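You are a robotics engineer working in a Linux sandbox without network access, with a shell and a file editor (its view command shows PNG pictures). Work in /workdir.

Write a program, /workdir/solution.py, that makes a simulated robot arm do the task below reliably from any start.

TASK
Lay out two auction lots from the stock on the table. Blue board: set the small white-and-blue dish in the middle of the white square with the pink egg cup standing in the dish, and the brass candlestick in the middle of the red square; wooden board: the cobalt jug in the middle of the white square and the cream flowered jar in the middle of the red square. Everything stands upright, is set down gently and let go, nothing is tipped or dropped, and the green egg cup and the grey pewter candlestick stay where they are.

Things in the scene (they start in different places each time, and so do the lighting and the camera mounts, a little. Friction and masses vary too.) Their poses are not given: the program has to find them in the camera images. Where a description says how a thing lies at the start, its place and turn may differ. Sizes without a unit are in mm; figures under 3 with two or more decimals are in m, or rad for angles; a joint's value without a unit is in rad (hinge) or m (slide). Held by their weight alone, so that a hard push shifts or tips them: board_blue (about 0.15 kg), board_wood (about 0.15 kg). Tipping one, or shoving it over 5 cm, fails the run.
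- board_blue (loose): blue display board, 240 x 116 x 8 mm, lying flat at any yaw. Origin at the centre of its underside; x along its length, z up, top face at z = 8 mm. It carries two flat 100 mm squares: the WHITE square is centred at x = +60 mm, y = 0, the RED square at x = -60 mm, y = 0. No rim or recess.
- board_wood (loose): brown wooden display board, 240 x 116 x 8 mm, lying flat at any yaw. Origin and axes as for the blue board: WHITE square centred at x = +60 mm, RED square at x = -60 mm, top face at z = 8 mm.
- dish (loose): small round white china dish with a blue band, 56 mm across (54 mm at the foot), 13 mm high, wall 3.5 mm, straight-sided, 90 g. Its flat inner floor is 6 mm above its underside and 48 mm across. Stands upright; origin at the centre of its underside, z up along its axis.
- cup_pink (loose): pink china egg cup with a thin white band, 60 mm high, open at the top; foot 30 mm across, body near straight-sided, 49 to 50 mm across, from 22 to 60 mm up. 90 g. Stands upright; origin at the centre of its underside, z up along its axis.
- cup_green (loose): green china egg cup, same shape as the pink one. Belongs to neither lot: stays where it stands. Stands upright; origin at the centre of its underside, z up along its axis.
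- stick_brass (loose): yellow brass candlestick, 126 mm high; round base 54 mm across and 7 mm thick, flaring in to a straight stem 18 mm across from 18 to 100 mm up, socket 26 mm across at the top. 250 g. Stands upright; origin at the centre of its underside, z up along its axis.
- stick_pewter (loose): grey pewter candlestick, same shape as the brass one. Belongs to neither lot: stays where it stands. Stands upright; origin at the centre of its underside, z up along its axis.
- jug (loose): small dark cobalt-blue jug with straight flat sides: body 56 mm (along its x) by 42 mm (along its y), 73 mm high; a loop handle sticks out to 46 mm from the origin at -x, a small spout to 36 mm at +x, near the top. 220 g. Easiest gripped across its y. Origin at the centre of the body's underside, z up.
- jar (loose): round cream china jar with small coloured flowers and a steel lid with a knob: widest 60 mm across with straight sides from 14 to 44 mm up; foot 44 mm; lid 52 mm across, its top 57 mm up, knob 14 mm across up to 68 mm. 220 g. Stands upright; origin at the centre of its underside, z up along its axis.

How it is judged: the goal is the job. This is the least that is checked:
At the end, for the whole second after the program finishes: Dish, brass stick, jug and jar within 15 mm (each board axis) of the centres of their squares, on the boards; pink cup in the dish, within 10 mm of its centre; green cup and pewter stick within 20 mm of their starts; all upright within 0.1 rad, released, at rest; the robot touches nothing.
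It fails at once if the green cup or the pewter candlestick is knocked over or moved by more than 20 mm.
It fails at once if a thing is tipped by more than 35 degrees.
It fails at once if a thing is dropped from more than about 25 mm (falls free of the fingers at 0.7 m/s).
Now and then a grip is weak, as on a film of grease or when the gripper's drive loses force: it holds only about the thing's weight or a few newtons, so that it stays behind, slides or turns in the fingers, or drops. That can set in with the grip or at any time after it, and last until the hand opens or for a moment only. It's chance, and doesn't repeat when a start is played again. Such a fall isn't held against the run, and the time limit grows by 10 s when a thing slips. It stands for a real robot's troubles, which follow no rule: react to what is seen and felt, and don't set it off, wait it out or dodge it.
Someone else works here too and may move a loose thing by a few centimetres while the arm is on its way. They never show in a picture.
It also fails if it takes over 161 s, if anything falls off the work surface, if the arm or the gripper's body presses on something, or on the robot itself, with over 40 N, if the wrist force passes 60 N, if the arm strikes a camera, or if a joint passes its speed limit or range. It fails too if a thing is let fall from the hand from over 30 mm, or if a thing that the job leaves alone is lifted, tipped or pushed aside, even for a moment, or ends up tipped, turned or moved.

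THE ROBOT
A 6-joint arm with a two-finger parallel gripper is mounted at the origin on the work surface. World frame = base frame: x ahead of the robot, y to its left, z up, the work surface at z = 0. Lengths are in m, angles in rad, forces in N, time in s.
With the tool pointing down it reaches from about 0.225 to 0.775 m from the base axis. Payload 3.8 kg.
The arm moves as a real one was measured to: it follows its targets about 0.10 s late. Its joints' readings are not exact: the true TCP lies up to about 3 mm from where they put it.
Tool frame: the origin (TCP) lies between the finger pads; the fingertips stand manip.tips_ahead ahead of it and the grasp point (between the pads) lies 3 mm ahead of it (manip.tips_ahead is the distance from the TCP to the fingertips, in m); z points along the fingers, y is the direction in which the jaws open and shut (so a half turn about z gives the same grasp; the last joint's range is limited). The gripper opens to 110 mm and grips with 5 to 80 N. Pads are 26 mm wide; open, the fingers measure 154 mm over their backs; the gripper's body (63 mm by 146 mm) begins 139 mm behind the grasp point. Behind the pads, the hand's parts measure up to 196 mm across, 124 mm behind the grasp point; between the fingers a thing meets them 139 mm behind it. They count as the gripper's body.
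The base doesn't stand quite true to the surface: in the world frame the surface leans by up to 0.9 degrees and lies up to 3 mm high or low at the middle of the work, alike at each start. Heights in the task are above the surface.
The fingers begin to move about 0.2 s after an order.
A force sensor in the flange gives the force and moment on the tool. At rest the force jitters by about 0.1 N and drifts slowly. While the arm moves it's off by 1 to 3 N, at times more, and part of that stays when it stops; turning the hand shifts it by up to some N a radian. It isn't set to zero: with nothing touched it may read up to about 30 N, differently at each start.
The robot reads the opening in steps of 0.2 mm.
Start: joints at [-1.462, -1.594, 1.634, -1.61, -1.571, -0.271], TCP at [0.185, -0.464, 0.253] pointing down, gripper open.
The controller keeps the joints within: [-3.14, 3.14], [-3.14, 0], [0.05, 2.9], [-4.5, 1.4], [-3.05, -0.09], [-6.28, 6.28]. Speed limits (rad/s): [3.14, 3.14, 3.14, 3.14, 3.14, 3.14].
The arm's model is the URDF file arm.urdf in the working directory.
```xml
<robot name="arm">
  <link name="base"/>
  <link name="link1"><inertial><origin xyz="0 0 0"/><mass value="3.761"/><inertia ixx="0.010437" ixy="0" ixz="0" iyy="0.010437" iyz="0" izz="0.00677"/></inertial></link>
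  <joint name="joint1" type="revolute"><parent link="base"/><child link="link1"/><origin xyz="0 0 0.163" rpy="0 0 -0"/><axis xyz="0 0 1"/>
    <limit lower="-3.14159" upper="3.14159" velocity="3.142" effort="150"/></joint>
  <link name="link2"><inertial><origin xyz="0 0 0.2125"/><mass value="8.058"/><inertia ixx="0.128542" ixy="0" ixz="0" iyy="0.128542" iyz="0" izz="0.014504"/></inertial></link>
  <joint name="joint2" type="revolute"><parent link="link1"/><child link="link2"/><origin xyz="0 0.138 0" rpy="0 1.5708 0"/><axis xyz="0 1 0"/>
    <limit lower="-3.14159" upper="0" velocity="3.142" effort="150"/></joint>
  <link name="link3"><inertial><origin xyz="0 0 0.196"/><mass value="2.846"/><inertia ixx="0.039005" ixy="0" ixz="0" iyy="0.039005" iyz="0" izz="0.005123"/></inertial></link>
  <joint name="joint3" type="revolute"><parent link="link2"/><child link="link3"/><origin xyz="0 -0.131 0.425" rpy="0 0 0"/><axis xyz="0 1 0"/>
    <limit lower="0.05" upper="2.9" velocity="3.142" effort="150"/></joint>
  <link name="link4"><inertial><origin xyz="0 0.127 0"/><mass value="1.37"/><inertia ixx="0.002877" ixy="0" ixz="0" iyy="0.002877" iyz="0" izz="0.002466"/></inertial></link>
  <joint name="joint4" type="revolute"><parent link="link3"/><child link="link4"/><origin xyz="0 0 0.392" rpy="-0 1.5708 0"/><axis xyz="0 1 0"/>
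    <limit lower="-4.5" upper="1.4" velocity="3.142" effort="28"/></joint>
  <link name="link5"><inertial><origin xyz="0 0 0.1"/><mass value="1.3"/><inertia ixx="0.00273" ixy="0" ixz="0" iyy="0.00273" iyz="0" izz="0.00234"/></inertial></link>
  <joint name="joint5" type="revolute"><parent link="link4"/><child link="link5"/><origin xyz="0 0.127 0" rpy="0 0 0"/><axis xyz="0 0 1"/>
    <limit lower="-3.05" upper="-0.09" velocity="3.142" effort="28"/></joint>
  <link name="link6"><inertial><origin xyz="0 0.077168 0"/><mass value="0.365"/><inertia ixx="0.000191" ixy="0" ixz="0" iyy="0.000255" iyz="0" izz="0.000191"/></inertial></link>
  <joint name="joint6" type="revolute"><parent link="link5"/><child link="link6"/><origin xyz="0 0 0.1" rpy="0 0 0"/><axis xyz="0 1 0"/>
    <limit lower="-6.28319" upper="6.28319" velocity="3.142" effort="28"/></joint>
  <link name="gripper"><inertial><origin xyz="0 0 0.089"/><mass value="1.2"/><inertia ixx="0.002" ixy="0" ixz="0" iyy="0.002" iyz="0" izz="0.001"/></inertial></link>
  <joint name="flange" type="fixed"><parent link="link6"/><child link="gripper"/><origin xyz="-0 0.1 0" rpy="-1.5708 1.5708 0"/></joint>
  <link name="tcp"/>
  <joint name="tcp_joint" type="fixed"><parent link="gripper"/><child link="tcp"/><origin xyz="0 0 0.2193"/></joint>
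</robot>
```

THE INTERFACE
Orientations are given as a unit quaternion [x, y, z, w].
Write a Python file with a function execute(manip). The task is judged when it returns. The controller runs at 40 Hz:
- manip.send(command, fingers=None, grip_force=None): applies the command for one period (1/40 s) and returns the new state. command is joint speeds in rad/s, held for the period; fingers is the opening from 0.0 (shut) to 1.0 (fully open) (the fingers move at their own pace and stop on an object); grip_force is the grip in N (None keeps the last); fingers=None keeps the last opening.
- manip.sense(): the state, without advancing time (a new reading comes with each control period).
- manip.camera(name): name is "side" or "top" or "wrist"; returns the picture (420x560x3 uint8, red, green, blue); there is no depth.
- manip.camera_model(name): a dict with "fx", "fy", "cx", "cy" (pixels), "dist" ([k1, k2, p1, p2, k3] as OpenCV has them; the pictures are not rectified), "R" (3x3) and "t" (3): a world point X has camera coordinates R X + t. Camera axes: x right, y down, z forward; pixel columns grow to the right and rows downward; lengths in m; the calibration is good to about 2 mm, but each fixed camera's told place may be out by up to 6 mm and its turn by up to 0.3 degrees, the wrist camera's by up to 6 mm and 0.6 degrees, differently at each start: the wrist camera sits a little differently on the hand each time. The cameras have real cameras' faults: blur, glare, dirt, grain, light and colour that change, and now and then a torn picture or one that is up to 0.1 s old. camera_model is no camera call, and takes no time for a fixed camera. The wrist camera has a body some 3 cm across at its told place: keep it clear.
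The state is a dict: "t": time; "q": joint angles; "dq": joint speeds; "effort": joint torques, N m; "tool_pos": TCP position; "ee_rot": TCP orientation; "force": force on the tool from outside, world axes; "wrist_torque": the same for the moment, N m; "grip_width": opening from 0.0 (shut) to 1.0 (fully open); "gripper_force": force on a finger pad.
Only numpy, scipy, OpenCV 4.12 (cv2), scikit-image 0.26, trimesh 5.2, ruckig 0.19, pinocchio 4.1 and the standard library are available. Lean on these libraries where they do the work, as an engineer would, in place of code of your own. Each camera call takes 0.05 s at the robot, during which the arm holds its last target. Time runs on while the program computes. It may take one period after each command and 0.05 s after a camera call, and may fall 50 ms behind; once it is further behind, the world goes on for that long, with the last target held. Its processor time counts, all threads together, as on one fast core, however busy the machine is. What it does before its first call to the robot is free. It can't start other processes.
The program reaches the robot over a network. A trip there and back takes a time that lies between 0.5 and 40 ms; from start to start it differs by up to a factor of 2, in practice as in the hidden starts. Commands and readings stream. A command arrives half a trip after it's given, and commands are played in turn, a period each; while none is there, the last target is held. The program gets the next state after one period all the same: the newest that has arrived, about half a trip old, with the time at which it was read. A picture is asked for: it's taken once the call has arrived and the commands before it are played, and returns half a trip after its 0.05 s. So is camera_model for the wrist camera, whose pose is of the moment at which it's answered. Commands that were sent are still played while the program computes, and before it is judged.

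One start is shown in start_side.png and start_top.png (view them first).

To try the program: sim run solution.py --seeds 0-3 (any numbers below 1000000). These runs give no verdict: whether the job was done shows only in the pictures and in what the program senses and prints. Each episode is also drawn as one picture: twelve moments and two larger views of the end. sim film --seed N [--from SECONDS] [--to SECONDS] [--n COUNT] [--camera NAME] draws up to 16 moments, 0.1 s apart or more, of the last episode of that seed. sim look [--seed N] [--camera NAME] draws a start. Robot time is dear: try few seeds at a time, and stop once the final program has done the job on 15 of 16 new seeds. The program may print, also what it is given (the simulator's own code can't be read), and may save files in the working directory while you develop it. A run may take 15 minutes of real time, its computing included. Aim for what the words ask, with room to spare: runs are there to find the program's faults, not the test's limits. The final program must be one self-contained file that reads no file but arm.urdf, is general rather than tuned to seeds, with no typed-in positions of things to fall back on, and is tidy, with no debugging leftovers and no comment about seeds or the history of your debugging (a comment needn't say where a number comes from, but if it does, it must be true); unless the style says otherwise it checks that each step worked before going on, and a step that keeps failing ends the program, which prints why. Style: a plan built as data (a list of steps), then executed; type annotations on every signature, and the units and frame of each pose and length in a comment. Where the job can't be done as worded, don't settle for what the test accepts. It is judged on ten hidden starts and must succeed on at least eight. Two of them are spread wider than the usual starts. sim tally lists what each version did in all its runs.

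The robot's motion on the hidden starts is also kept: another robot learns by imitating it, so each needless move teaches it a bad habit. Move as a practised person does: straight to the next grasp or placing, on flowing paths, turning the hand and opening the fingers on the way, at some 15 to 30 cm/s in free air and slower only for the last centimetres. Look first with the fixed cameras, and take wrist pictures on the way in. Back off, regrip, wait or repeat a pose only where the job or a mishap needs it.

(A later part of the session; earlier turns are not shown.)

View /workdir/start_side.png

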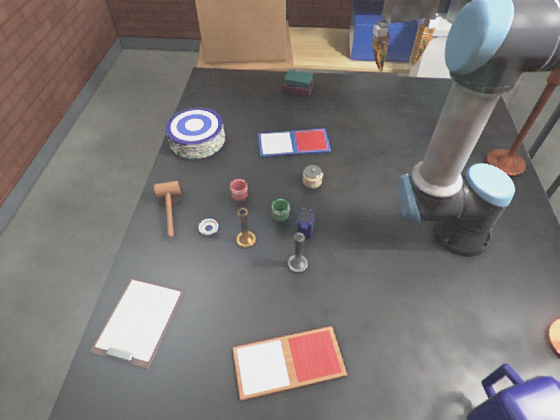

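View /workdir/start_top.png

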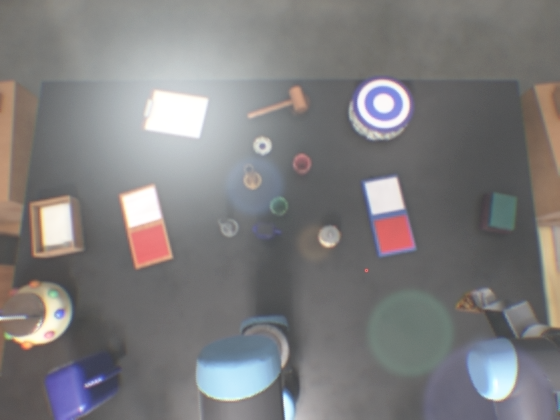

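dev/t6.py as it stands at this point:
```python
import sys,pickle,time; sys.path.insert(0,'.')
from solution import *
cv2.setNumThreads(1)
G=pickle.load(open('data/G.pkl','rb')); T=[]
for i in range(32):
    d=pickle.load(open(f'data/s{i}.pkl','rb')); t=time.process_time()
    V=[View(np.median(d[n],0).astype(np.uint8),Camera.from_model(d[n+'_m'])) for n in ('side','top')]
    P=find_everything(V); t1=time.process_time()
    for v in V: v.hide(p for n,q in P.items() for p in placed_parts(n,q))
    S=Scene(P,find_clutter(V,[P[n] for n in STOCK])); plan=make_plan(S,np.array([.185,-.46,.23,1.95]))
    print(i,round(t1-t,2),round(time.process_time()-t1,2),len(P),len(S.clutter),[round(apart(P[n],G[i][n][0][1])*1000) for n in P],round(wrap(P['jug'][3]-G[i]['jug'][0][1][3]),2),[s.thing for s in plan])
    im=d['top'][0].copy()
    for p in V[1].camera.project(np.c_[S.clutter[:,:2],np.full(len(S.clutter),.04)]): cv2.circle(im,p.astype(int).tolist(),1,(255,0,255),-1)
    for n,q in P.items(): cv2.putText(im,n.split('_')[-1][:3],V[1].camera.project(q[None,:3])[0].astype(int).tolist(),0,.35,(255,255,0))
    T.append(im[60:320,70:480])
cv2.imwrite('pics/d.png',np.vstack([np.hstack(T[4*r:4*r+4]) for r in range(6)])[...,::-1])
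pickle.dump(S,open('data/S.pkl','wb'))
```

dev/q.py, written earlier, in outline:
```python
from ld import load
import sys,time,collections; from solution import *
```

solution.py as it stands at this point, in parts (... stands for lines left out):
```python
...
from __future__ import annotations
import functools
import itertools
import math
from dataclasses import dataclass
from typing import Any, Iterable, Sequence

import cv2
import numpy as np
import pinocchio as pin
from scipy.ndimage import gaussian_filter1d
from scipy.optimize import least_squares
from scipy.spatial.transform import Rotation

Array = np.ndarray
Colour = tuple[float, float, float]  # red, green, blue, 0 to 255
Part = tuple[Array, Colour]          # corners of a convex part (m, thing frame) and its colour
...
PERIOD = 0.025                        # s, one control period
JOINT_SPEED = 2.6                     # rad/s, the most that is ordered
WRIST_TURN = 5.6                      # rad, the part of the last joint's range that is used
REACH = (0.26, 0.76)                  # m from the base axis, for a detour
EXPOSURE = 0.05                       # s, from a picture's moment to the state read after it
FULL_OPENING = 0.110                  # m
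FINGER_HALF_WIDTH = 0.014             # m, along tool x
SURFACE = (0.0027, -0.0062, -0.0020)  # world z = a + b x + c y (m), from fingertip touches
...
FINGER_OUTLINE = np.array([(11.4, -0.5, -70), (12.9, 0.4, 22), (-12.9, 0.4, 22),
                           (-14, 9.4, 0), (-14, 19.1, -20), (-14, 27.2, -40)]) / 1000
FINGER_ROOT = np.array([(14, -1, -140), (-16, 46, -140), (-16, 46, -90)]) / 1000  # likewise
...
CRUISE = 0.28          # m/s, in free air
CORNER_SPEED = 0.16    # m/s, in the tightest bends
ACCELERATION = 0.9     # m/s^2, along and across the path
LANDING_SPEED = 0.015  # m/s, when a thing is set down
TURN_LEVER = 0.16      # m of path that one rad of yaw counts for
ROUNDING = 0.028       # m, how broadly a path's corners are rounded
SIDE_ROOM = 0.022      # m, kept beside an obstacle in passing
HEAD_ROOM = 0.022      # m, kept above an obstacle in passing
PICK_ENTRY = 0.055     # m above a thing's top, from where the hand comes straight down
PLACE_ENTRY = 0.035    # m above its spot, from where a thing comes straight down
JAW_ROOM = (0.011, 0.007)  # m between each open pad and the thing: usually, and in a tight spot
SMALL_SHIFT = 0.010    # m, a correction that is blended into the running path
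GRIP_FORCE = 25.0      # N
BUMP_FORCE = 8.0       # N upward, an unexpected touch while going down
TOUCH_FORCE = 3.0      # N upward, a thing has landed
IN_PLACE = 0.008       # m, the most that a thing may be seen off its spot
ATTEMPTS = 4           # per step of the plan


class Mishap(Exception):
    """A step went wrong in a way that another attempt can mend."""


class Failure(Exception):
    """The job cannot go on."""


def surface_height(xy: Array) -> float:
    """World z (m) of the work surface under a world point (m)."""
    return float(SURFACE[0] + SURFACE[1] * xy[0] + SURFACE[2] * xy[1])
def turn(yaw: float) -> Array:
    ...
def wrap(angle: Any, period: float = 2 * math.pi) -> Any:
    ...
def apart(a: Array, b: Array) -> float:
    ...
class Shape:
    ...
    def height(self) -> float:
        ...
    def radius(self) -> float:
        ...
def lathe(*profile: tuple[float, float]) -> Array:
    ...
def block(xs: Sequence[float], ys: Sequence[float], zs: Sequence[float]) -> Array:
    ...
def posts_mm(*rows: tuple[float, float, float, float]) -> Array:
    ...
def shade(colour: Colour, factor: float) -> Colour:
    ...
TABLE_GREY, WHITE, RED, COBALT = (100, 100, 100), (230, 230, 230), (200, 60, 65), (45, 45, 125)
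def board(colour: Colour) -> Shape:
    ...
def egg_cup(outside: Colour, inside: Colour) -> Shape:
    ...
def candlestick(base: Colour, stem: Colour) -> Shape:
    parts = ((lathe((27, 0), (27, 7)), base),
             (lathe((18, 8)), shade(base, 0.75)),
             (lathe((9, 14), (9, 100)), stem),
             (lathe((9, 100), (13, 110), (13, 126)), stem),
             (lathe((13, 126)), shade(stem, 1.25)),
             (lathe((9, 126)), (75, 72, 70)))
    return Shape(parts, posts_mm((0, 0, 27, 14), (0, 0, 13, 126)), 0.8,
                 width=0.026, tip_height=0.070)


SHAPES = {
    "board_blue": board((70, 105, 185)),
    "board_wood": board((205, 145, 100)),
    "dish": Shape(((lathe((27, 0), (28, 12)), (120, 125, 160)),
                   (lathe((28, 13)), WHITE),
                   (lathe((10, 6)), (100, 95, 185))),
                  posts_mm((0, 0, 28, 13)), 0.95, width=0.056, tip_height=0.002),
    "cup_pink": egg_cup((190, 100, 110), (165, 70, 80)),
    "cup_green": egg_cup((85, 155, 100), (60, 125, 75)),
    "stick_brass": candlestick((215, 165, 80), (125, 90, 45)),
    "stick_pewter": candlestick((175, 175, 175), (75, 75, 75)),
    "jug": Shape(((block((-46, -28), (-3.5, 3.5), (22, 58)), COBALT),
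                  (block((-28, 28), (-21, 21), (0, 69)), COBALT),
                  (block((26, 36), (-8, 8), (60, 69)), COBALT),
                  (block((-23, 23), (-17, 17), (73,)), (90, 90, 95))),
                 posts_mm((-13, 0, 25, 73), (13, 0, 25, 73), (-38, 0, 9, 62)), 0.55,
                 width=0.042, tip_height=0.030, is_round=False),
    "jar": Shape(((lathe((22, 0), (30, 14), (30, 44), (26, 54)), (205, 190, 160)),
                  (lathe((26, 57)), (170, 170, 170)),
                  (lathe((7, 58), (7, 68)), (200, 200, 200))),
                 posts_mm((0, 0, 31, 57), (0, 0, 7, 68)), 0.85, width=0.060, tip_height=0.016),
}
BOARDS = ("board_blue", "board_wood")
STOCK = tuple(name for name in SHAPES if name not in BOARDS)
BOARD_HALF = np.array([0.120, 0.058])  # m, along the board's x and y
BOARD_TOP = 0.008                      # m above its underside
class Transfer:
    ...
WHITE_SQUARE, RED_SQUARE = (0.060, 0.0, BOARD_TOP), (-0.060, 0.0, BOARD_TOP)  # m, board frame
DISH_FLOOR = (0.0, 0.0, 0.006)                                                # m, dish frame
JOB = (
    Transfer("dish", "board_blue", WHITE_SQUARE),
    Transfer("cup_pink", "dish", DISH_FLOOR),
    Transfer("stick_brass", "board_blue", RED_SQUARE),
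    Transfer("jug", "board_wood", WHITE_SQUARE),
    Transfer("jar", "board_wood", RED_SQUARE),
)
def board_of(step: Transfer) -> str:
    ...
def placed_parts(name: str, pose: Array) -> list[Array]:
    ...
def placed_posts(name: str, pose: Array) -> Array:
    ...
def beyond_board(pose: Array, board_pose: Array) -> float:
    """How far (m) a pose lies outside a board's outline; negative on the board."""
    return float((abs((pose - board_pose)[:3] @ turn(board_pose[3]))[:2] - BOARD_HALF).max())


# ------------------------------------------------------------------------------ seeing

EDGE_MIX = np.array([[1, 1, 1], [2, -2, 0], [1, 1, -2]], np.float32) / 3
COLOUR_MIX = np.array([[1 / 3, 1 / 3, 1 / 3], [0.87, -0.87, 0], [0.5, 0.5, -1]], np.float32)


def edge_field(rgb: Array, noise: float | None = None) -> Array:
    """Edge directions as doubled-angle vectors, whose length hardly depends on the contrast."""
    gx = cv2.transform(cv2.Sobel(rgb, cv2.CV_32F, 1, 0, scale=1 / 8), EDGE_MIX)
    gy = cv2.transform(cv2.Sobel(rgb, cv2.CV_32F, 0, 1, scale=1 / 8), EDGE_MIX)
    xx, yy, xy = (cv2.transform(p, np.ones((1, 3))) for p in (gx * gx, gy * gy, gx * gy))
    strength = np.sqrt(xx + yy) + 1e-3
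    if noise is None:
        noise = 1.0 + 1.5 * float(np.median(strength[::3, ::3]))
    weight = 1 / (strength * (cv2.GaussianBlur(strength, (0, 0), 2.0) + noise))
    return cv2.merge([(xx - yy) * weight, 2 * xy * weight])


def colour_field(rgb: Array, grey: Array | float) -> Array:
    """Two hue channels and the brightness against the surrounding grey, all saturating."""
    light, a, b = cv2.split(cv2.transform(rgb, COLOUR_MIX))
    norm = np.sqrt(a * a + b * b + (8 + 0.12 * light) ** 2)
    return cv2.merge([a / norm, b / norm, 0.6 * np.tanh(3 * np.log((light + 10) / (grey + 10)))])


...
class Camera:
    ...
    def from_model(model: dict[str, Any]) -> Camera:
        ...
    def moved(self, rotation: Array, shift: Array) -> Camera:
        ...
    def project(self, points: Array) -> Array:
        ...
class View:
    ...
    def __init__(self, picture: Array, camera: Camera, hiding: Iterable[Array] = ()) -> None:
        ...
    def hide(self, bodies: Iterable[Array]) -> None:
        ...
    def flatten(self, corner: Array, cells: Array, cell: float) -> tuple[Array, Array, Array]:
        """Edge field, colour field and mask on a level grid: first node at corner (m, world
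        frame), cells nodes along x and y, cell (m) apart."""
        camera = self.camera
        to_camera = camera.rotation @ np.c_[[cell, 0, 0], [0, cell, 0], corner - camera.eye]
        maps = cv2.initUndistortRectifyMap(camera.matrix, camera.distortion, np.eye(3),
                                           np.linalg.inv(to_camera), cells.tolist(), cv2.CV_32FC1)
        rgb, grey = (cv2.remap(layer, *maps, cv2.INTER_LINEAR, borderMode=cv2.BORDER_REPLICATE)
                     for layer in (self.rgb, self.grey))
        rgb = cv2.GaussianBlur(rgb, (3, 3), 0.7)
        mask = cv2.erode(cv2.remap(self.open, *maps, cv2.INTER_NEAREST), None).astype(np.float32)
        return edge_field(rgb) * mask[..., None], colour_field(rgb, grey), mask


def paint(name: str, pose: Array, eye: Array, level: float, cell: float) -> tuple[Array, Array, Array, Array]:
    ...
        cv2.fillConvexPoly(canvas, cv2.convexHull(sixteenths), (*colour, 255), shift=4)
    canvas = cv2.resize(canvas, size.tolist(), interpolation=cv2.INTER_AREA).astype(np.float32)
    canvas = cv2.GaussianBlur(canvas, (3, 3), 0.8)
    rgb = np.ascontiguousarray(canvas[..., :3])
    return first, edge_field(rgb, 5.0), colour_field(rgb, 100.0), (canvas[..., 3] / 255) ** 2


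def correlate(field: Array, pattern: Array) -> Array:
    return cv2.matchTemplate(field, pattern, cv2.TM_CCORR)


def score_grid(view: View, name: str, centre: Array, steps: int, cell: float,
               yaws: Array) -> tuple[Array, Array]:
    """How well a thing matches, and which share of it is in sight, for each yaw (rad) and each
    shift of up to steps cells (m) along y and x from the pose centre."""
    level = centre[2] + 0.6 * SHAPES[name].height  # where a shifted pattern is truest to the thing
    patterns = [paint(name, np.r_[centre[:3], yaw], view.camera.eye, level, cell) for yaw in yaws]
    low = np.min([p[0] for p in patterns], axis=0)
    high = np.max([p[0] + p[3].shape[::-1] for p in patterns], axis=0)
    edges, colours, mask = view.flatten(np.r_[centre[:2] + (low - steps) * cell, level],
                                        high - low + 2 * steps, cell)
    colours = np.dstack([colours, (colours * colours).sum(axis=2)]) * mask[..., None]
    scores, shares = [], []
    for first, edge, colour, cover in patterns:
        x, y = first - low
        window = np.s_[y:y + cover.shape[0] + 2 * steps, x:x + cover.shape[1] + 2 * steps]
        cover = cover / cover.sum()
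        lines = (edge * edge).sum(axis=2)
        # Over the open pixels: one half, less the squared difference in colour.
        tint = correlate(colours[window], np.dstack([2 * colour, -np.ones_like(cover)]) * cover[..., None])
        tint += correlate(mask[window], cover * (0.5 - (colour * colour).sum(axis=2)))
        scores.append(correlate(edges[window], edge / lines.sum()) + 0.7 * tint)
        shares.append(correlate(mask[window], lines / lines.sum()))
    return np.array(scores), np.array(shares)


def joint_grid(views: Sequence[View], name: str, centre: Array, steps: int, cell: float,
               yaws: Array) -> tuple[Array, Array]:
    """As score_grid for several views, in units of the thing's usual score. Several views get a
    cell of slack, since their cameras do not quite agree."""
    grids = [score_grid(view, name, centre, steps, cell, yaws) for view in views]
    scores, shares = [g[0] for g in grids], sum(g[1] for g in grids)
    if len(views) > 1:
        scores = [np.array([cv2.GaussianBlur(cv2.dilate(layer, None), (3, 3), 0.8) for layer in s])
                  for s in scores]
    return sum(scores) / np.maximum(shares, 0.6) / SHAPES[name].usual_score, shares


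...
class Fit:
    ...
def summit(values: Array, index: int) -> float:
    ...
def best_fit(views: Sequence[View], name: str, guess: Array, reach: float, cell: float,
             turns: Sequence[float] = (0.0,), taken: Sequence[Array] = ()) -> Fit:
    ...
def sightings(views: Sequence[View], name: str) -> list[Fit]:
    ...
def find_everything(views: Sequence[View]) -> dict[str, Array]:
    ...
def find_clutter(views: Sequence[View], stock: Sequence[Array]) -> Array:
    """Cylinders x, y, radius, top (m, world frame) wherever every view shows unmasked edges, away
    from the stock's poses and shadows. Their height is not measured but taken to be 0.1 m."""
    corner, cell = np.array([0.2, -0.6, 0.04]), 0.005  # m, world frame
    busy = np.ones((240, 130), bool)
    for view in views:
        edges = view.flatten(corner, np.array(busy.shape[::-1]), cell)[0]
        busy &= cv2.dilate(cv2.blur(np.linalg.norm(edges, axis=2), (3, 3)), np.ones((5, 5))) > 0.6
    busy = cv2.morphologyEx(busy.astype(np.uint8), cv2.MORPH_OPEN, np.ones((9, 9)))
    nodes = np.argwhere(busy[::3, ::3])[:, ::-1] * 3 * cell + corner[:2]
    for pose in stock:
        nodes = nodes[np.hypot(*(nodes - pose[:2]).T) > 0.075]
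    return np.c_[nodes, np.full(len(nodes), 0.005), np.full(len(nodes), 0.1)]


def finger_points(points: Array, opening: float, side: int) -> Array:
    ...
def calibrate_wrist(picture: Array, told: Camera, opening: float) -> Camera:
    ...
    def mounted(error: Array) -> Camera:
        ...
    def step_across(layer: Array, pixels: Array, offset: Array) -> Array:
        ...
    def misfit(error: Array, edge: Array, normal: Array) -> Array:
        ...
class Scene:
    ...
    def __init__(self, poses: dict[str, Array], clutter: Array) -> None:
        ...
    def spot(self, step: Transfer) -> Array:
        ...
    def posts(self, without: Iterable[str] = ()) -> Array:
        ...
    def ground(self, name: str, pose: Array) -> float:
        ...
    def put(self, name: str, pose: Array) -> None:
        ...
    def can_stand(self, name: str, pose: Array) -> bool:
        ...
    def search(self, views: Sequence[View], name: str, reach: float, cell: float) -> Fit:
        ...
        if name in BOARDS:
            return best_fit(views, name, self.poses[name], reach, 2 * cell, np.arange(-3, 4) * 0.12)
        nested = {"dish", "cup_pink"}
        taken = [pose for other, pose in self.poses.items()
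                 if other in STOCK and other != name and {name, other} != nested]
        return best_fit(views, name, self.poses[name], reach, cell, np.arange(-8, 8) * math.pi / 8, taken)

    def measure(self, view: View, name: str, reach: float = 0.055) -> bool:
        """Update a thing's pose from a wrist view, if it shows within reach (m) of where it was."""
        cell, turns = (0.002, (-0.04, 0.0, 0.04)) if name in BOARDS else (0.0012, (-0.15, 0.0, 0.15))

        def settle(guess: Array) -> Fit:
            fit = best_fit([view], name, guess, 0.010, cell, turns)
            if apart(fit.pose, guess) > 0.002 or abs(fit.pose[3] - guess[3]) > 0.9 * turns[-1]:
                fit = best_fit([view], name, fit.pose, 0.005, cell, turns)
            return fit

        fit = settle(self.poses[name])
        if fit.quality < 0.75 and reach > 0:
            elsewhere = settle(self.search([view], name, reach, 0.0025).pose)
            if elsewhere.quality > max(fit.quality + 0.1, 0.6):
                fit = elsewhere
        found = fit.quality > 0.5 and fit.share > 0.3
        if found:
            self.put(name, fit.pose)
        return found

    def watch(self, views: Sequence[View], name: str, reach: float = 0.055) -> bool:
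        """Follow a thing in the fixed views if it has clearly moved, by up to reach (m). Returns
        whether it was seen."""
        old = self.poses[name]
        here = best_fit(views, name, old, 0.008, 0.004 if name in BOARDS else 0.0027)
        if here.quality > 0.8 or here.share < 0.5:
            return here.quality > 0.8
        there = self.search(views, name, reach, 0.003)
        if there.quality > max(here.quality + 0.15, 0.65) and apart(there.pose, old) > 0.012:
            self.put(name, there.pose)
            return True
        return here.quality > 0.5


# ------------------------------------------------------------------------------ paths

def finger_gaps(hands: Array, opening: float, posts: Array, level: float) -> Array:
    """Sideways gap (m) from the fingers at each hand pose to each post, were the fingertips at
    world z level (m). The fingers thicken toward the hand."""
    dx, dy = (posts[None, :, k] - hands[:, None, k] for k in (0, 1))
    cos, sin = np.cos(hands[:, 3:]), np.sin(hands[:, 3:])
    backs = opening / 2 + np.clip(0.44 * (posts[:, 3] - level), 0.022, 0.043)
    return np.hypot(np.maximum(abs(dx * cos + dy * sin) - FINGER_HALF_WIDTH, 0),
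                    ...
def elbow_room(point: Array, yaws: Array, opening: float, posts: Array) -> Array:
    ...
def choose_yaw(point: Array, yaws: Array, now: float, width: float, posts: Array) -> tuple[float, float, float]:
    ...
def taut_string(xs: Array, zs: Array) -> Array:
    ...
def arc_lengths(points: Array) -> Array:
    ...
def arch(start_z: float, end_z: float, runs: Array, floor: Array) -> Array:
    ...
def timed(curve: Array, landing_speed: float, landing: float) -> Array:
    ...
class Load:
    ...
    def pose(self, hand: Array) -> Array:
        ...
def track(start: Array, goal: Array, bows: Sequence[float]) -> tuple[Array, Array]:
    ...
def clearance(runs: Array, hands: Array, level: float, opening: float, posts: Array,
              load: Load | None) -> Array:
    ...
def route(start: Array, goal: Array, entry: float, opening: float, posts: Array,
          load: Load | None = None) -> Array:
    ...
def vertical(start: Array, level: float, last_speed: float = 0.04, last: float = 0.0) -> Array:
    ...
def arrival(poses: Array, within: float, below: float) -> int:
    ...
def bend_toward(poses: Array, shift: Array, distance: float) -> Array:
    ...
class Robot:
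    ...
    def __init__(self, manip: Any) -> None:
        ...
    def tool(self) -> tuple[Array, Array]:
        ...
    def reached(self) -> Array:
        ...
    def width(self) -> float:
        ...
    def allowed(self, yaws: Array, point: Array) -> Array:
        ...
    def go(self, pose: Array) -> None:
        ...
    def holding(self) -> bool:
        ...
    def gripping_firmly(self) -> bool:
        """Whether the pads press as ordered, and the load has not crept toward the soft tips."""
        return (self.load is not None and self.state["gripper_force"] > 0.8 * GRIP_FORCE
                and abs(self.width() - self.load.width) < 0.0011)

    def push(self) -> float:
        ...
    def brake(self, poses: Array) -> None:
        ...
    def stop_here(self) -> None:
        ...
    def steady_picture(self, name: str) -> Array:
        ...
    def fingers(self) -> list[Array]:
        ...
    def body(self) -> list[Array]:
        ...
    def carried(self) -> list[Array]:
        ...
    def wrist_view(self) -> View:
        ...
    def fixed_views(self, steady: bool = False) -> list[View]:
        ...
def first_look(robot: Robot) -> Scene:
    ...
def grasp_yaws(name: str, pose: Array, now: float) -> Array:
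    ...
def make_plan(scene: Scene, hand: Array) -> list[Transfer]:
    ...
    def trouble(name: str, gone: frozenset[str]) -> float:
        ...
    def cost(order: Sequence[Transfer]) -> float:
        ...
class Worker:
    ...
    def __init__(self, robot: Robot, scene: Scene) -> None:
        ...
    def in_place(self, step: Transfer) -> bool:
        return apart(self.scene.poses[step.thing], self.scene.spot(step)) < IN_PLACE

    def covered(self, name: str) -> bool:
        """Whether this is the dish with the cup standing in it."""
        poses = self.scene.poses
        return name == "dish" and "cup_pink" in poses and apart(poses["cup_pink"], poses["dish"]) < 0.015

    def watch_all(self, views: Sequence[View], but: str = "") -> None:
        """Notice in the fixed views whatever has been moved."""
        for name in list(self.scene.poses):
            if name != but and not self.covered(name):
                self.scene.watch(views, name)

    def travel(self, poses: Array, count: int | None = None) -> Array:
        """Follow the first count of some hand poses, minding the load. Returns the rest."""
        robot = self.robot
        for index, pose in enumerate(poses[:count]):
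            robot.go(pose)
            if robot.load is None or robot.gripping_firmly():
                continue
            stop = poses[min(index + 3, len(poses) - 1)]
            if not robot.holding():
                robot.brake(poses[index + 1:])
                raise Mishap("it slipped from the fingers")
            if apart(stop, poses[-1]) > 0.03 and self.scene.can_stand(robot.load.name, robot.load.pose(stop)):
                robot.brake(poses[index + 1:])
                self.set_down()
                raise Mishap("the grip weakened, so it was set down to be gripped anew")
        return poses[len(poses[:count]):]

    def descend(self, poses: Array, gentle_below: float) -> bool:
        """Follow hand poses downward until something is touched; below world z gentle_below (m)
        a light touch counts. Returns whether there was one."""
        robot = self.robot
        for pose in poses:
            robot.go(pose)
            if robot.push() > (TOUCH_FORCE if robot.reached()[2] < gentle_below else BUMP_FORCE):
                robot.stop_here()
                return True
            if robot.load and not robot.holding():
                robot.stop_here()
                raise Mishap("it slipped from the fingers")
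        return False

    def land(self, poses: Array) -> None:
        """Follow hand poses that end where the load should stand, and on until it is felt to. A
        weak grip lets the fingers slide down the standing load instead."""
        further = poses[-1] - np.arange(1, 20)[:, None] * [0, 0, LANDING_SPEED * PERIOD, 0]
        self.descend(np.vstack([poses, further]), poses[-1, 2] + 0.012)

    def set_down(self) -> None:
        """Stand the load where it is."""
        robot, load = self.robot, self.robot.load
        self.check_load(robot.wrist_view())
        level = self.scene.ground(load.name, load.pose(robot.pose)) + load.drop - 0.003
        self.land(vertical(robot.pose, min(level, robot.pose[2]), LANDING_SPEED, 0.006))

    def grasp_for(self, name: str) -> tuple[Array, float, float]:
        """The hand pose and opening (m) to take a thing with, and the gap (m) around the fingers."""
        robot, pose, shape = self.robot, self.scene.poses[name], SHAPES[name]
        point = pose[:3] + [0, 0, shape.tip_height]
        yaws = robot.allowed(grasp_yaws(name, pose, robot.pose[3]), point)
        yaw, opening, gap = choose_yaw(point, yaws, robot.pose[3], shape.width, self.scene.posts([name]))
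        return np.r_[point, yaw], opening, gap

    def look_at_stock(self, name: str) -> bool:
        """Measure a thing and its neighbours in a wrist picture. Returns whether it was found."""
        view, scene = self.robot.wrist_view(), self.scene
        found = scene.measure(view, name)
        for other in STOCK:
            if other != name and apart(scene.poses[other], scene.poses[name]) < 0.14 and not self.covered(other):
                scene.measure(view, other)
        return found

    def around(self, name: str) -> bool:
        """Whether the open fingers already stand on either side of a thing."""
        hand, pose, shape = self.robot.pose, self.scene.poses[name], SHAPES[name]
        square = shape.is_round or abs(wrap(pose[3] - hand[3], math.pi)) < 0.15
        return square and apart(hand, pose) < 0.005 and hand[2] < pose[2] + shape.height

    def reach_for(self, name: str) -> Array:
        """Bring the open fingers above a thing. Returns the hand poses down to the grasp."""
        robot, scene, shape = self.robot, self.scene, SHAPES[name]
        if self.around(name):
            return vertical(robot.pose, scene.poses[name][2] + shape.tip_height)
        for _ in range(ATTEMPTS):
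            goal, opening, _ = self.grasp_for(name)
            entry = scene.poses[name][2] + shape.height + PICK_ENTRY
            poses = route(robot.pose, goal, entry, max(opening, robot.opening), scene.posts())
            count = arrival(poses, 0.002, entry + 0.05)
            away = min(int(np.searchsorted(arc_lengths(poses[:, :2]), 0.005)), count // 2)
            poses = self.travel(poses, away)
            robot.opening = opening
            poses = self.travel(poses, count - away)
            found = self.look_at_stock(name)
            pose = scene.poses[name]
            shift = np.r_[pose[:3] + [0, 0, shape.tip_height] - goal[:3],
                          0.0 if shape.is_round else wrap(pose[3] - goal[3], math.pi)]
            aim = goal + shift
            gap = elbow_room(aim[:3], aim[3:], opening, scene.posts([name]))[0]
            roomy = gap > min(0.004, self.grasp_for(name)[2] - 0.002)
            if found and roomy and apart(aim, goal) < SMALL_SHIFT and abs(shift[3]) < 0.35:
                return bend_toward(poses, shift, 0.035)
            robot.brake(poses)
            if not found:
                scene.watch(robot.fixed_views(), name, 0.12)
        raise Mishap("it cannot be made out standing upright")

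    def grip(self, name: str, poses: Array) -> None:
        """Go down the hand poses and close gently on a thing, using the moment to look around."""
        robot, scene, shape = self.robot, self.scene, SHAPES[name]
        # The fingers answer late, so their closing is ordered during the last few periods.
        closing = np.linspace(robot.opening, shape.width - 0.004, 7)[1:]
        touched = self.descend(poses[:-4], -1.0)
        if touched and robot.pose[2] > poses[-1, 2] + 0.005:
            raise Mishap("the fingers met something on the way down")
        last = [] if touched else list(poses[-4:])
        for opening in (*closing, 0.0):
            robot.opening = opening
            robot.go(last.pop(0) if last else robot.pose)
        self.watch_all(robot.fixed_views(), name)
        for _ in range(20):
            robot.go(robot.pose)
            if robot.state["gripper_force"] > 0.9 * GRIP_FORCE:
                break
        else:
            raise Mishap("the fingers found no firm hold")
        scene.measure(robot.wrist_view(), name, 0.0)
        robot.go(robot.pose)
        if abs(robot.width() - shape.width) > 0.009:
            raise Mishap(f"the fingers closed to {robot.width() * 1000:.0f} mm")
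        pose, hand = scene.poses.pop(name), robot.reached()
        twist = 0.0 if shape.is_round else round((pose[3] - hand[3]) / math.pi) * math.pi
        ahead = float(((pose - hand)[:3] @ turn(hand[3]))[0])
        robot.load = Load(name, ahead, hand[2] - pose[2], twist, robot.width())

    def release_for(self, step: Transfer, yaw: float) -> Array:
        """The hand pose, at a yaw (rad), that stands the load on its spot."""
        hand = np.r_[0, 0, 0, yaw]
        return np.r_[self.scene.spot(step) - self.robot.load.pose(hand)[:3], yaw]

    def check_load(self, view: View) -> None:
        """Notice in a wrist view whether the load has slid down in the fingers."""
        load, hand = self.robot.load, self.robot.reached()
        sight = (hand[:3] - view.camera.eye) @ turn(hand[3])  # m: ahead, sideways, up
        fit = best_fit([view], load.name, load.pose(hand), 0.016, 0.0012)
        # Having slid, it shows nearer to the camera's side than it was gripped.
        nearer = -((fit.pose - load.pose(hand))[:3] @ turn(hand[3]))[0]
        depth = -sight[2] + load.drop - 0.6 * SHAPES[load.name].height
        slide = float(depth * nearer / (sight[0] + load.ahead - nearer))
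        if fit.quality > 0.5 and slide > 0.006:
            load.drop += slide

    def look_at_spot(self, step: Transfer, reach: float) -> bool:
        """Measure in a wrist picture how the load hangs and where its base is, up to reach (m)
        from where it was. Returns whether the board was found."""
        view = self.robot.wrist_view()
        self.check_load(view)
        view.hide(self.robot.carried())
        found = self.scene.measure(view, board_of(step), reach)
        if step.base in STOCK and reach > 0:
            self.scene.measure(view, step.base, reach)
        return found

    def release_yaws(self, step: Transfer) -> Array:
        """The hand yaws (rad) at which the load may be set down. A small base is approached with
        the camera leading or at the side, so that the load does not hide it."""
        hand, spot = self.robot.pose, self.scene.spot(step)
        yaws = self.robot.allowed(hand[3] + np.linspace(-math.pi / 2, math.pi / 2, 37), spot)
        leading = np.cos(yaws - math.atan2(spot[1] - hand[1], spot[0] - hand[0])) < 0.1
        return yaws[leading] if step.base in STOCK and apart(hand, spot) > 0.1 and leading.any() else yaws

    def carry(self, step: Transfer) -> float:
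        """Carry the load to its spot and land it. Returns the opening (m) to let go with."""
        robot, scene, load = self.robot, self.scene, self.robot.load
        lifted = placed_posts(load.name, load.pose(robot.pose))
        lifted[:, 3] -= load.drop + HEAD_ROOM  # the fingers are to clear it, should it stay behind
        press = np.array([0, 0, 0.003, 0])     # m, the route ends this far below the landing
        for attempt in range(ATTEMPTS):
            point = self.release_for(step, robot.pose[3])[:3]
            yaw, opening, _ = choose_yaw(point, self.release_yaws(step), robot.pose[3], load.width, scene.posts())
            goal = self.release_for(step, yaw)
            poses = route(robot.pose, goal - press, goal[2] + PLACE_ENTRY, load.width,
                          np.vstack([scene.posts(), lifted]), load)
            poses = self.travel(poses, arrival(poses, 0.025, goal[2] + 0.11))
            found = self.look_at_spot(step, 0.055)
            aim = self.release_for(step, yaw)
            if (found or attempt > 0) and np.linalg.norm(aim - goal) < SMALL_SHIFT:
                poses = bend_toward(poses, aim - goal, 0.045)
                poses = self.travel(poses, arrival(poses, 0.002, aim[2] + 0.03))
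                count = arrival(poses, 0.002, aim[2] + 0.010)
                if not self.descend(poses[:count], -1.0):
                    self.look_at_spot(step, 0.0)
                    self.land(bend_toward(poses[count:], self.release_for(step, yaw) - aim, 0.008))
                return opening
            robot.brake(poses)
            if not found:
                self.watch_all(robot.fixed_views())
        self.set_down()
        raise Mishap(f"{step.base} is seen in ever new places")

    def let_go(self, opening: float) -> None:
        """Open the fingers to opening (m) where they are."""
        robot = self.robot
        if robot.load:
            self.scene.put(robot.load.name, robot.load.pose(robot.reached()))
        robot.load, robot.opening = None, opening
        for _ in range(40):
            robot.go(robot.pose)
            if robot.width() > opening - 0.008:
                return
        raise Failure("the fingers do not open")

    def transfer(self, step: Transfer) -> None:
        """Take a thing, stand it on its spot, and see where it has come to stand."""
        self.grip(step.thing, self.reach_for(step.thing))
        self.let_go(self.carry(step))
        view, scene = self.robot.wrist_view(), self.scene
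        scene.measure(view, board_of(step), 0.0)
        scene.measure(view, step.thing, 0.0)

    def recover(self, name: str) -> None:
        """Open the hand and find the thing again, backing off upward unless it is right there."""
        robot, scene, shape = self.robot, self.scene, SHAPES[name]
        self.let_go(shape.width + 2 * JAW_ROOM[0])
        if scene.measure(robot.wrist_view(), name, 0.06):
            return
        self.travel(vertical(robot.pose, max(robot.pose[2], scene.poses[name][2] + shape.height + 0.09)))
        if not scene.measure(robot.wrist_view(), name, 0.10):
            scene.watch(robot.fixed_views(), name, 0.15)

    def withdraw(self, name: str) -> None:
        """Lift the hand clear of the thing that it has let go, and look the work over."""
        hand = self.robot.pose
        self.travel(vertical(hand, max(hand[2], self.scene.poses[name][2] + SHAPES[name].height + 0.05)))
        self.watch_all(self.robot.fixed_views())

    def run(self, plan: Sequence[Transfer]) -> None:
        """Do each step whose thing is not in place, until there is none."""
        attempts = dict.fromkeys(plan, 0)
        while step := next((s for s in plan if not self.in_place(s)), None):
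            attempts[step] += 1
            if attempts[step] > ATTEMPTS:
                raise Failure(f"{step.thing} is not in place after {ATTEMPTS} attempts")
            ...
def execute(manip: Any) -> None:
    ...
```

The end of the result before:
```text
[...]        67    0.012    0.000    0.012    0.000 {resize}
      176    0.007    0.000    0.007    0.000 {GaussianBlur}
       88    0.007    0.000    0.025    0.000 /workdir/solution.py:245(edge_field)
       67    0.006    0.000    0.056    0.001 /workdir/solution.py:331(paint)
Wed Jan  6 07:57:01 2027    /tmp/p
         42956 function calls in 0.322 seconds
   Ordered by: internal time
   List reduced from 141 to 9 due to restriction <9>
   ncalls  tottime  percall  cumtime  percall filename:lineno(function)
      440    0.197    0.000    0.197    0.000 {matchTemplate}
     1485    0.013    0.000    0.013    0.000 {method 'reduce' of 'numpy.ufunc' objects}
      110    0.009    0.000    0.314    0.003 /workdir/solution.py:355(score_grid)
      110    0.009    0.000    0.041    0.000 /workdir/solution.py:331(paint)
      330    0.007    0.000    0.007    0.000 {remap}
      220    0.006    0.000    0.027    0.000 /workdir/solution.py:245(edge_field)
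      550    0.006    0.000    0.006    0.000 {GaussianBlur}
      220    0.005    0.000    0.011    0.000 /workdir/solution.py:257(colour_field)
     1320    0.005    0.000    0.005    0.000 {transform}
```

```bash
cd /workdir; cat > dev/ed.py <<'E'
s=open('/workdir/solution.py').read()
def rep(a,b):
    global s
    assert s.count(a)==1,(s.count(a),a); s=s.replace(a,b)
def between(a,b,new):
    global s
    i=s.index(a); j=s.index(b,i); s=s[:i]+new+s[j:]
def save(): open('/workdir/solution.py','w').write(s)
E
cat > /tmp/e.py <<'E'
exec(open('/workdir/dev/ed.py').read())
rep("from scipy.ndimage import","from scipy import fft\nfrom scipy.ndimage import")
between("def correlate(","def score_grid","")
between("    colours = np.dstack([colours, (colours","def joint_grid",'''    # Brightness tells only against the bare surface.
    bare = name in STOCK and centre[2] < surface_height(centre) + BOARD_TOP / 2
    channels = np.array([1, 1, bare], np.float32)[:, None, None]
    colours = colours * channels
    size = [fft.next_fast_len(n, real=True) for n in mask.shape]
    seen = fft.rfft2([*edges, *(colours * mask), (colours * colours).sum(axis=0) * mask, mask], size)
    grids = []
    for first, edge, colour, cover in patterns:
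        lines = (edge * edge).sum(axis=0)
        colour, weight = colour * channels, COLOUR_WEIGHT / cover.sum() * cover
        # Agreement of the edges plus, over the open pixels, a half less the squared colour error.
        wanted = fft.rfft2([*(edge / lines.sum()), *(2 * colour * weight), -weight,
                            (0.5 - (colour * colour).sum(axis=0)) * weight, lines / lines.sum()], size).conj()
        both = fft.irfft2([(seen * wanted[:-1]).sum(axis=0), seen[-1] * wanted[-1]], size)
        x, y = first - low
        grids.append(both[:, y:y + 2 * steps + 1, x:x + 2 * steps + 1])
    scores, shares = np.stack(grids, axis=1)
    return scores, shares


''')
rep("return cv2.merge([(xx - yy) * weight, 2 * xy * weight])","return np.array([(xx - yy) * weight, 2 * xy * weight])")
rep("return cv2.merge([a / norm,","return np.array([a / norm,")
rep("edge_field(rgb) * mask[..., None]","edge_field(rgb) * mask")
rep("np.linalg.norm(edges, axis=2)","np.linalg.norm(edges, axis=0)")
rep("EDGE_MIX = np","COLOUR_WEIGHT = 0.7  # of colour against edges in a match's score\nEDGE_MIX = np")
rep('''                   (lathe((28, 13)), WHITE),
''','''                   (lathe((28, 13)), WHITE),
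                   (lathe((23, 11)), shade(WHITE, 0.93)),
''')
between("    def measure(","\n\n# ------------------------------------------------------------------------------ paths",'''    def measure(self, view: View, name: str, reach: float = 0.055) -> bool:
        """Update a thing's pose from a wrist view, if it shows within reach (m) of where it was."""
        cell, turns = (0.002, (-0.04, 0.0, 0.04)) if name in BOARDS else (0.0012, (-0.15, 0.0, 0.15))

        def settle(guess: Array) -> Fit:
            for _ in range(3):
                fit = best_fit([view], name, guess, 0.010, cell, turns)
                if apart(fit.pose, guess) < 0.003 and abs(fit.pose[3] - guess[3]) < 0.9 * turns[-1]:
                    break
                guess = fit.pose
            return fit

        fit = settle(self.poses[name])
        if fit.quality < SURE and reach > 0:
            coarse = self.search([view], name, reach, 0.0025)
            if coarse.quality > FOUND and apart(coarse.pose, fit.pose) + abs(coarse.pose[3] - fit.pose[3]) / 50 > 0.004:
                elsewhere = settle(coarse.pose)
                fit = elsewhere if elsewhere.quality > max(fit.quality, FOUND) + 0.1 else fit
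        found = fit.quality > FOUND and fit.share > 0.3
        if found:
            self.put(name, fit.pose)
        return found

    def watch(self, views: Sequence[View], name: str, bias: Array, reach: float = 0.055) -> Array | None:
        """Follow a thing in the fixed views if it has clearly moved, by up to reach (m). The views
        are expected to show it off by bias (m, as a pose). Returns by how much they do, if seen."""
        here = best_fit(views, name, self.poses[name] + bias, 0.015, 0.005 if name in BOARDS else 0.003)
        if here.quality < FOUND and here.share > 0.5:
            there = self.search(views, name, reach, 0.003)
            if there.quality > SURE:
                self.put(name, there.pose - bias)
                return bias
        return (here.pose - self.poses[name]) * [1, 1, 0, 0] if here.quality > FOUND else None
''')
rep("COLOUR_WEIGHT = 0.7","FOUND, SURE = 0.55, 0.75  # match qualities: good enough, and no need to look further\nCOLOUR_WEIGHT = 0.7")
between("    def watch_all(","    def travel(",'''    def watch_all(self, views: Sequence[View], but: str = "") -> None:
        """Notice in the fixed views whatever has been moved. A thing on a board is judged against
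        that board, which takes out the cameras' own error."""
        scene = self.scene
        biases = {name: scene.watch(views, name, np.zeros(4)) for name in BOARDS}
        for name in STOCK:
            if name != but and name in scene.poses and not self.covered(name):
                under = [b for b in BOARDS if beyond_board(scene.poses[name], scene.poses[b]) < 0]
                bias = biases[under[0]] if under else np.zeros(4)
                if bias is not None:
                    scene.watch(views, name, bias)

''')
between("    def travel(","    def descend(",'''    def travel(self, poses: Array, count: int | None = None) -> Array:
        """Follow the first count of some hand poses and return the rest. If the grip weakens, stop
        as soon as there is room to set the load down, unless it is all but there."""
        robot = self.robot
        for index, pose in enumerate(poses[:count]):
            robot.go(pose)
            if robot.load is None or robot.gripping_firmly():
                continue
            stop = poses[min(index + 3, len(poses) - 1)]
            if not robot.holding() or (apart(stop, poses[-1]) > 0.03
                                       and self.scene.can_stand(robot.load.name, robot.load.pose(stop))):
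                robot.brake(poses[index + 1:])
                raise WeakGrip
        return poses[len(poses[:count]):]

''')
rep('''class Failure(''','''class WeakGrip(Exception):
    """The hand has stopped because its hold on the load is failing."""


class Failure(''')
between("    def land(","    def grasp_for",'''    def land(self, poses: Array) -> None:
        """Follow hand poses that end just below where the load should stand, and on until it is
        felt to. A weak grip feels nothing: the fingers slide down the standing load."""
        if not self.descend(poses, poses[-1, 2] + 0.012) and self.robot.gripping_firmly():
            self.descend(poses[-1] - np.arange(1, 20)[:, None] * [0, 0, LANDING_SPEED * PERIOD, 0], math.inf)

    def set_down(self) -> None:
        """Stand the load where it is."""
        hand, load = self.robot.pose, self.robot.load
        level = self.scene.ground(load.name, load.pose(hand)) + load.drop - 0.002
        self.land(vertical(hand, min(level, hand[2]), LANDING_SPEED, 0.004))

    def save_load(self) -> None:
        """After a weak grip, go on only if the hold is firm again; otherwise set the load down."""
        robot, load = self.robot, self.robot.load
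        seen = self.check_load(robot.wrist_view())
        robot.go(robot.pose)
        if not robot.holding():
            raise Mishap("it slipped from the fingers")
        load.width = robot.width()
        if not (seen and robot.gripping_firmly() and load.drop < SHAPES[load.name].tip_height + 0.010):
            self.set_down()
            raise Mishap("the grip weakened, so it was set down to be gripped anew")

''')
rep('''> 0.8 * GRIP_FORCE''','''> FIRM * GRIP_FORCE''')
rep('''> 0.9 * GRIP_FORCE''','''> FIRM * GRIP_FORCE''')
rep('''BUMP_FORCE =''','''FIRM = 0.97            # share of that force which the pads read in a sound grip
BUMP_FORCE =''')
between("    def check_load(","    def look_at_spot",'''    def check_load(self, view: View) -> bool:
        """Notice in a wrist view whether the load has slid down in the fingers. Returns whether
        it was seen."""
        load, hand = self.robot.load, self.robot.reached()
        shape = SHAPES[load.name]
        fits = [best_fit([view], load.name, load.pose(hand), 0.008, 0.0012)]
        if fits[0].quality < SURE:
            fits += [best_fit([view], load.name, load.pose(hand) - [0, 0, lower, 0], 0.005, 0.0012)
                     for lower in np.arange(0.010, shape.height - load.drop, 0.010)]
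        fit = max(fits, key=lambda f: f.quality)
        # It can only have slid down its axis: find where the line of sight to it meets that axis.
        middle = 0.6 * shape.height
        ray, axis = ((point - view.camera.eye) @ turn(hand[3])
                     for point in (fit.pose[:3] + [0, 0, middle], load.pose(hand)[:3] + [0, 0, middle]))
        slide = float(axis[2] - ray[2] * axis[0] / ray[0])
        if fit.quality > FOUND and slide > 0.006:
            load.drop += slide
        return fit.quality > FOUND

''')
between("    def carry(","    def let_go",'''    def carry(self, step: Transfer) -> float:
        """Carry the load to its spot and land it. Returns the opening (m) to let go with."""
        robot, scene, load = self.robot, self.scene, self.robot.load
        lifted = placed_posts(load.name, load.pose(robot.pose))
        lifted[:, 3] -= load.drop + HEAD_ROOM  # the fingers are to clear it, should it stay behind
        for attempt in range(ATTEMPTS):
            point = self.release_for(step, robot.pose[3])[:3]
            yaw, opening, _ = choose_yaw(point, self.release_yaws(step), robot.pose[3], load.width, scene.posts())
            try:
                if self.deliver(step, yaw, np.vstack([scene.posts(), lifted]), trust=attempt > 0):
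                    return opening
            except WeakGrip:
                self.save_load()
        if scene.can_stand(load.name, load.pose(robot.pose)):
            self.set_down()
            raise Mishap("its spot could not be reached")
        raise Failure(f"{step.thing} cannot be brought to its spot, nor set down here")

    def deliver(self, step: Transfer, yaw: float, posts: Array, trust: bool) -> bool:
        """Take the load past the posts and land it with the hand at yaw (rad). Stops and returns
        False if the spot has moved or, unless it is taken on trust, cannot be seen."""
        robot = self.robot
        goal = self.release_for(step, yaw)
        poses = route(robot.pose, goal - [0, 0, 0.003, 0], goal[2] + PLACE_ENTRY, robot.load.width, posts, robot.load)
        poses = self.travel(poses, arrival(poses, 0.025, goal[2] + 0.11))
        found = self.look_at_spot(step, 0.055)
        aim = self.release_for(step, yaw)
        if not (found or trust) or np.linalg.norm(aim - goal) > SMALL_SHIFT:
            robot.brake(poses)
            if not found:
                self.watch_all(robot.fixed_views())
            return False
        poses = bend_toward(poses, aim - goal, 0.045)
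        poses = self.travel(poses, arrival(poses, 0.002, aim[2] + 0.03))
        count = arrival(poses, 0.002, aim[2] + 0.010)
        if not self.descend(poses[:count], -math.inf):
            self.look_at_spot(step, 0.0)
            self.land(bend_toward(poses[count:], self.release_for(step, yaw) - aim, 0.008))
        return True

''')
rep("self.descend(poses[:-4], -1.0)","self.descend(poses[:-4], -math.inf)")
rep('''    def reach_for(self, name: str) -> Array:
        """Bring the open fingers above a thing. Returns the hand poses down to the grasp."""
        robot, scene, shape = self.robot, self.scene, SHAPES[name]
''','''    def reach_for(self, step: Transfer) -> Array | None:
        """Bring the open fingers above a step's thing. Returns the hand poses down to the grasp,
        or None if the thing turns out to be in place."""
        robot, scene, name, shape = self.robot, self.scene, step.thing, SHAPES[step.thing]
''')
rep('''            found = self.look_at_stock(name)
''','''            found = self.look_at_stock(name)
            if found and self.in_place(step):
                robot.brake(poses)
                return None
''')
rep("scene.watch(robot.fixed_views(), name, 0.12)","scene.watch(robot.fixed_views(), name, np.zeros(4), 0.12)")
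between("    def transfer(","    def withdraw(",'''    def transfer(self, step: Transfer) -> None:
        """Take a thing, stand it on its spot, and see where it has come to stand."""
        way_down = self.reach_for(step)
        if way_down is None:
            return
        self.grip(step.thing, way_down)
        self.let_go(self.carry(step))
        view = self.robot.wrist_view()
        self.scene.measure(view, board_of(step), 0.0)
        if not self.scene.measure(view, step.thing, 0.0):
            raise Mishap("it is not seen standing where it was let go")

    def recover(self, name: str) -> None:
        """Open the hand and find the thing again, backing off upward unless it is right there."""
        robot, scene, shape = self.robot, self.scene, SHAPES[name]
        self.let_go(shape.width + 2 * JAW_ROOM[0])
        if scene.measure(robot.wrist_view(), name, 0.0) and self.around(name):
            return
        self.travel(vertical(robot.pose, max(robot.pose[2], scene.poses[name][2] + shape.height + 0.09)))
        for _ in range(ATTEMPTS):
            if (scene.measure(robot.wrist_view(), name, 0.10)
                    or scene.watch(robot.fixed_views(), name, np.zeros(4), 0.2) is not None):
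                return
        raise Failure(f"{name} is nowhere to be seen standing upright")

''')
save()
E
python /tmp/e.py; OMP_NUM_THREADS=1 python dev/t6.py | cut -c1-60 | awk 'NR%4==0';  OMP_NUM_THREADS=1 python dev/q.py 176895 825707 081032 270813 417379 723901 | head -25
cat > dev/q2.py <<'E'
from q import *
Q=collections.defaultdict(list); rng=np.random.default_rng(0); M=collections.defaultdict(list)
for tag in sys.argv[1:]:
    L=load(tag); seen=set(); best={}
    for e in L:
        if e[0]=='fit' and e[2]==2 and e[4]<.009 and (e[8][0],e[1]) not in seen:
            seen.add((e[8][0],e[1])); V=[mkview(L[i]) for i in e[8]]; n=e[1]; c=.005 if n in BOARDS else .003
            f=best_fit(V,n,e[3],.015,c); a=rng.uniform(0,6.28); w=best_fit(V,n,f.pose+np.r_[np.cos(a),np.sin(a),0,0]*rng.uniform(.03,.05),.015,c)
            if f.share>.5: Q[n,bool(e[3][2]-surface_height(e[3])>.004)].append((f.quality,w.quality,apart(f.pose,e[3])*1000))
        if e[0]=='fit' and e[2]==1 and e[4]<=.0101 and e[6]>.5 and e[7]>.3: 
            k=(e[8][0],e[1])
            if k not in best or e[6]>best[k][6]: best[k]=e
    P=[e for e in L if e[0]=='scene'][0][1]
    for (vi,n),e in best.items():
        a=rng.uniform(0,6.28); g=e[5]+np.r_[np.r_[np.cos(a),np.sin(a),0]*rng.uniform(.012,.045),0 if SHAPES[n].is_round else rng.uniform(-.2,.2)]
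        S=Scene({b:P[b] for b in BOARDS}|{n:g},np.zeros((0,4))); t=time.process_time(); ok=S.measure(mkview(L[vi]),n)
        M[n].append((ok,ok and apart(S.poses[n],e[5])>.004,time.process_time()-t))
for k in sorted(Q): a=np.array(Q[k]); print(k,len(a),np.quantile(a[:,0],[0,.1,.5]),np.quantile(a[:,1],[.5,.9,1]),np.quantile(a[:,2],[.5,1]))
for k,a in M.items(): a=np.array(a); print(k,len(a),'found',a[:,0].sum(),'wrong',a[:,1].sum(),'ms',a[:,2].mean()*1000)
E
OMP_NUM_THREADS=1 python dev/q2.py 176895 825707 270813 417379 723901
```

```text
3 0.62 0.04 9 200 [1, 1, 1, 0, 1, 1, 1, 1, 1] -0.26 ['jar', 
7 0.66 0.04 9 206 [1, 2, 1, 1, 2, 1, 2, 1, 1] -0.06 ['dish',
11 0.65 0.03 9 130 [2, 2, 1, 1, 1, 2, 1, 3, 0] 0.07 ['jar', 
15 0.41 0.02 9 215 [2, 1, 1, 1, 1, 1, 1, 1, 1] -0.26 ['stick
19 0.44 0.02 9 186 [2, 1, 2, 1, 1, 1, 1, 1, 0] 2.88 ['stick_
23 0.4 0.02 9 200 [1, 1, 1, 0, 2, 1, 2, 3, 1] 3.01 ['jar', '
27 0.4 0.02 9 229 [1, 1, 2, 2, 2, 0, 0, 0, 2] 0.03 ['jug', '
31 0.41 0.02 9 157 [1, 2, 1, 2, 2, 0, 0, 1, 1] 0.03 ['jar', 
('board_blue', np.False_, 'close') 38 [0.8  0.85 1.08] [0.28 0.54 0.92]
('board_blue', np.False_, 'far') 26 [0.66 0.73 0.93] [0.35 0.64 0.94]
('board_wood', np.False_, 'close') 38 [0.62 0.7  0.77] [0.29 0.55 0.7 ]
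('board_wood', np.False_, 'far') 14 [0.7  0.77 1.01] [0.34 0.55 0.85]
('cup_green', np.False_, 'far') 9 [0.72 1.07 1.31] [0.15 0.43 0.84]
('cup_pink', np.False_, 'close') 9 [1.18 1.21 1.3 ] [0.01 0.18 0.52]
('cup_pink', np.False_, 'far') 14 [1.13 1.22 1.3 ] [0.18 0.48 0.56]
('cup_pink', np.True_, 'close') 6 [1.05 1.06 1.09] [0.21 0.66 0.7 ]
('dish', np.False_, 'close') 8 [1.07 1.1  1.16] [0.05 0.34 0.58]
('dish', np.False_, 'far') 6 [1.18 1.18 1.22] [0.06 0.53 0.74]
('dish', np.True_, 'close') 6 [0.81 0.82 0.87] [0.44 0.61 0.63]
('dish', np.True_, 'far') 9 [0.55 0.76 0.87] [0.31 0.37 0.4 ]
('jar', np.False_, 'close') 8 [1.15 1.18 1.28] [0.24 0.48 0.63]
('jar', np.False_, 'far') 7 [0.4  0.89 1.31] [0.29 0.35 0.36]
('jar', np.True_, 'close') 6 [0.89 0.93 1.  ] [0.2  0.42 0.43]
('jar', np.True_, 'far') 8 [0.94 0.95 0.97] [0.26 0.46 0.65]
('jug', np.False_, 'close') 9 [0.87 1.11 1.22] [0.26 0.45 0.67]
('jug', np.False_, 'far') 7 [1.02 1.09 1.26] [0.33 0.38 0.44]
('jug', np.True_, 'close') 14 [1.05 1.13 1.17] [0.36 0.76 0.92]
('jug', np.True_, 'far') 8 [1.19 1.2  1.24] [0.37 0.57 0.6 ]
('stick_brass', np.False_, 'close') 8 [0.98 1.03 1.12] [0.18 0.45 0.52]
('stick_brass', np.False_, 'far') 11 [1.08 1.11 1.28] [0.14 0.44 0.59]
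('stick_brass', np.True_, 'close') 8 [0.78 0.92 1.04] [0.37 0.44 0.51]
('stick_pewter', np.False_, 'far') 9 [0.39 0.93 1.18] [0.3  0.4  0.41]
{'view': np.float64(2.3), 'jug': np.float64(4.3), 'board_wood': np.float64(9.3), 'stick_brass': np.float64(2.2), 'cup_pink': np.float64(1.8), 'board_blue': np.float64(8.3), 'jar': np.float64(2.0), 'cup_green': np.float64(1.7), 'dish': np.float64(1.9), 'stick_pewter': np.float64(2.4)}
('board_blue', False) 35 [0.75 0.84 1.03] [0.37 0.61 0.68] [ 2.63 12.71]
('board_wood', False) 36 [0.65 0.73 0.99] [0.49 0.72 0.92] [ 4.01 18.79]
('cup_green', False) 30 [0.15 0.81 1.  ] [-0.    0.35  0.86] [ 2.53 15.66]
('cup_pink', False) 17 [0.86 0.92 1.11] [0.19 0.67 0.84] [1.24 7.59]
('cup_pink', True) 12 [0.6  0.69 0.82] [0.38 0.5  0.58] [ 6.7  15.31]
('dish', False) 10 [0.91 0.95 1.12] [0.07 0.44 0.45] [ 0.71 10.08]
('dish', True) 8 [0.57 0.58 0.64] [0.39 0.41 0.41] [2.99 7.65]
('jar', False) 9 [1.07 1.1  1.14] [0.23 0.47 0.63] [0.32 2.24]
('jar', True) 21 [0.64 0.7  0.81] [0.33 0.5  0.59] [ 5.47 15.23]
('jug', False) 6 [1.02 1.02 1.13] [0.23 0.36 0.38] [1.11 1.91]
('jug', True) 23 [0.54 0.66 0.91] [0.3  0.51 0.62] [5.6 9.4]
('stick_brass', False) 15 [0.84 0.87 0.93] [0.21 0.45 0.66] [ 3.97 17.41]
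('stick_brass', True) 12 [0.65 0.71 0.76] [0.3  0.45 0.53] [1.9  6.07]
('stick_pewter', False) 36 [0.73 0.83 1.01] [0.33 0.59 0.77] [ 1.46 10.21]
jug 22 found 22.0 wrong 3.0 ms 23.245358681818146
board_wood 35 found 34.0 wrong 1.0 ms 38.78185554285709
stick_brass 24 found 22.0 wrong 1.0 ms 11.856133083333285
cup_pink 23 found 23.0 wrong 0.0 ms 9.273181130434583
board_blue 55 found 55.0 wrong 1.0 ms 38.4753699454546
jar 19 found 19.0 wrong 0.0 ms 9.508888736842097
cup_green 9 found 9.0 wrong 0.0 ms 8.29368077777786
dish 24 found 24.0 wrong 1.0 ms 10.20227562499996
stick_pewter 5 found 5.0 wrong 1.0 ms 9.733010999999792
```

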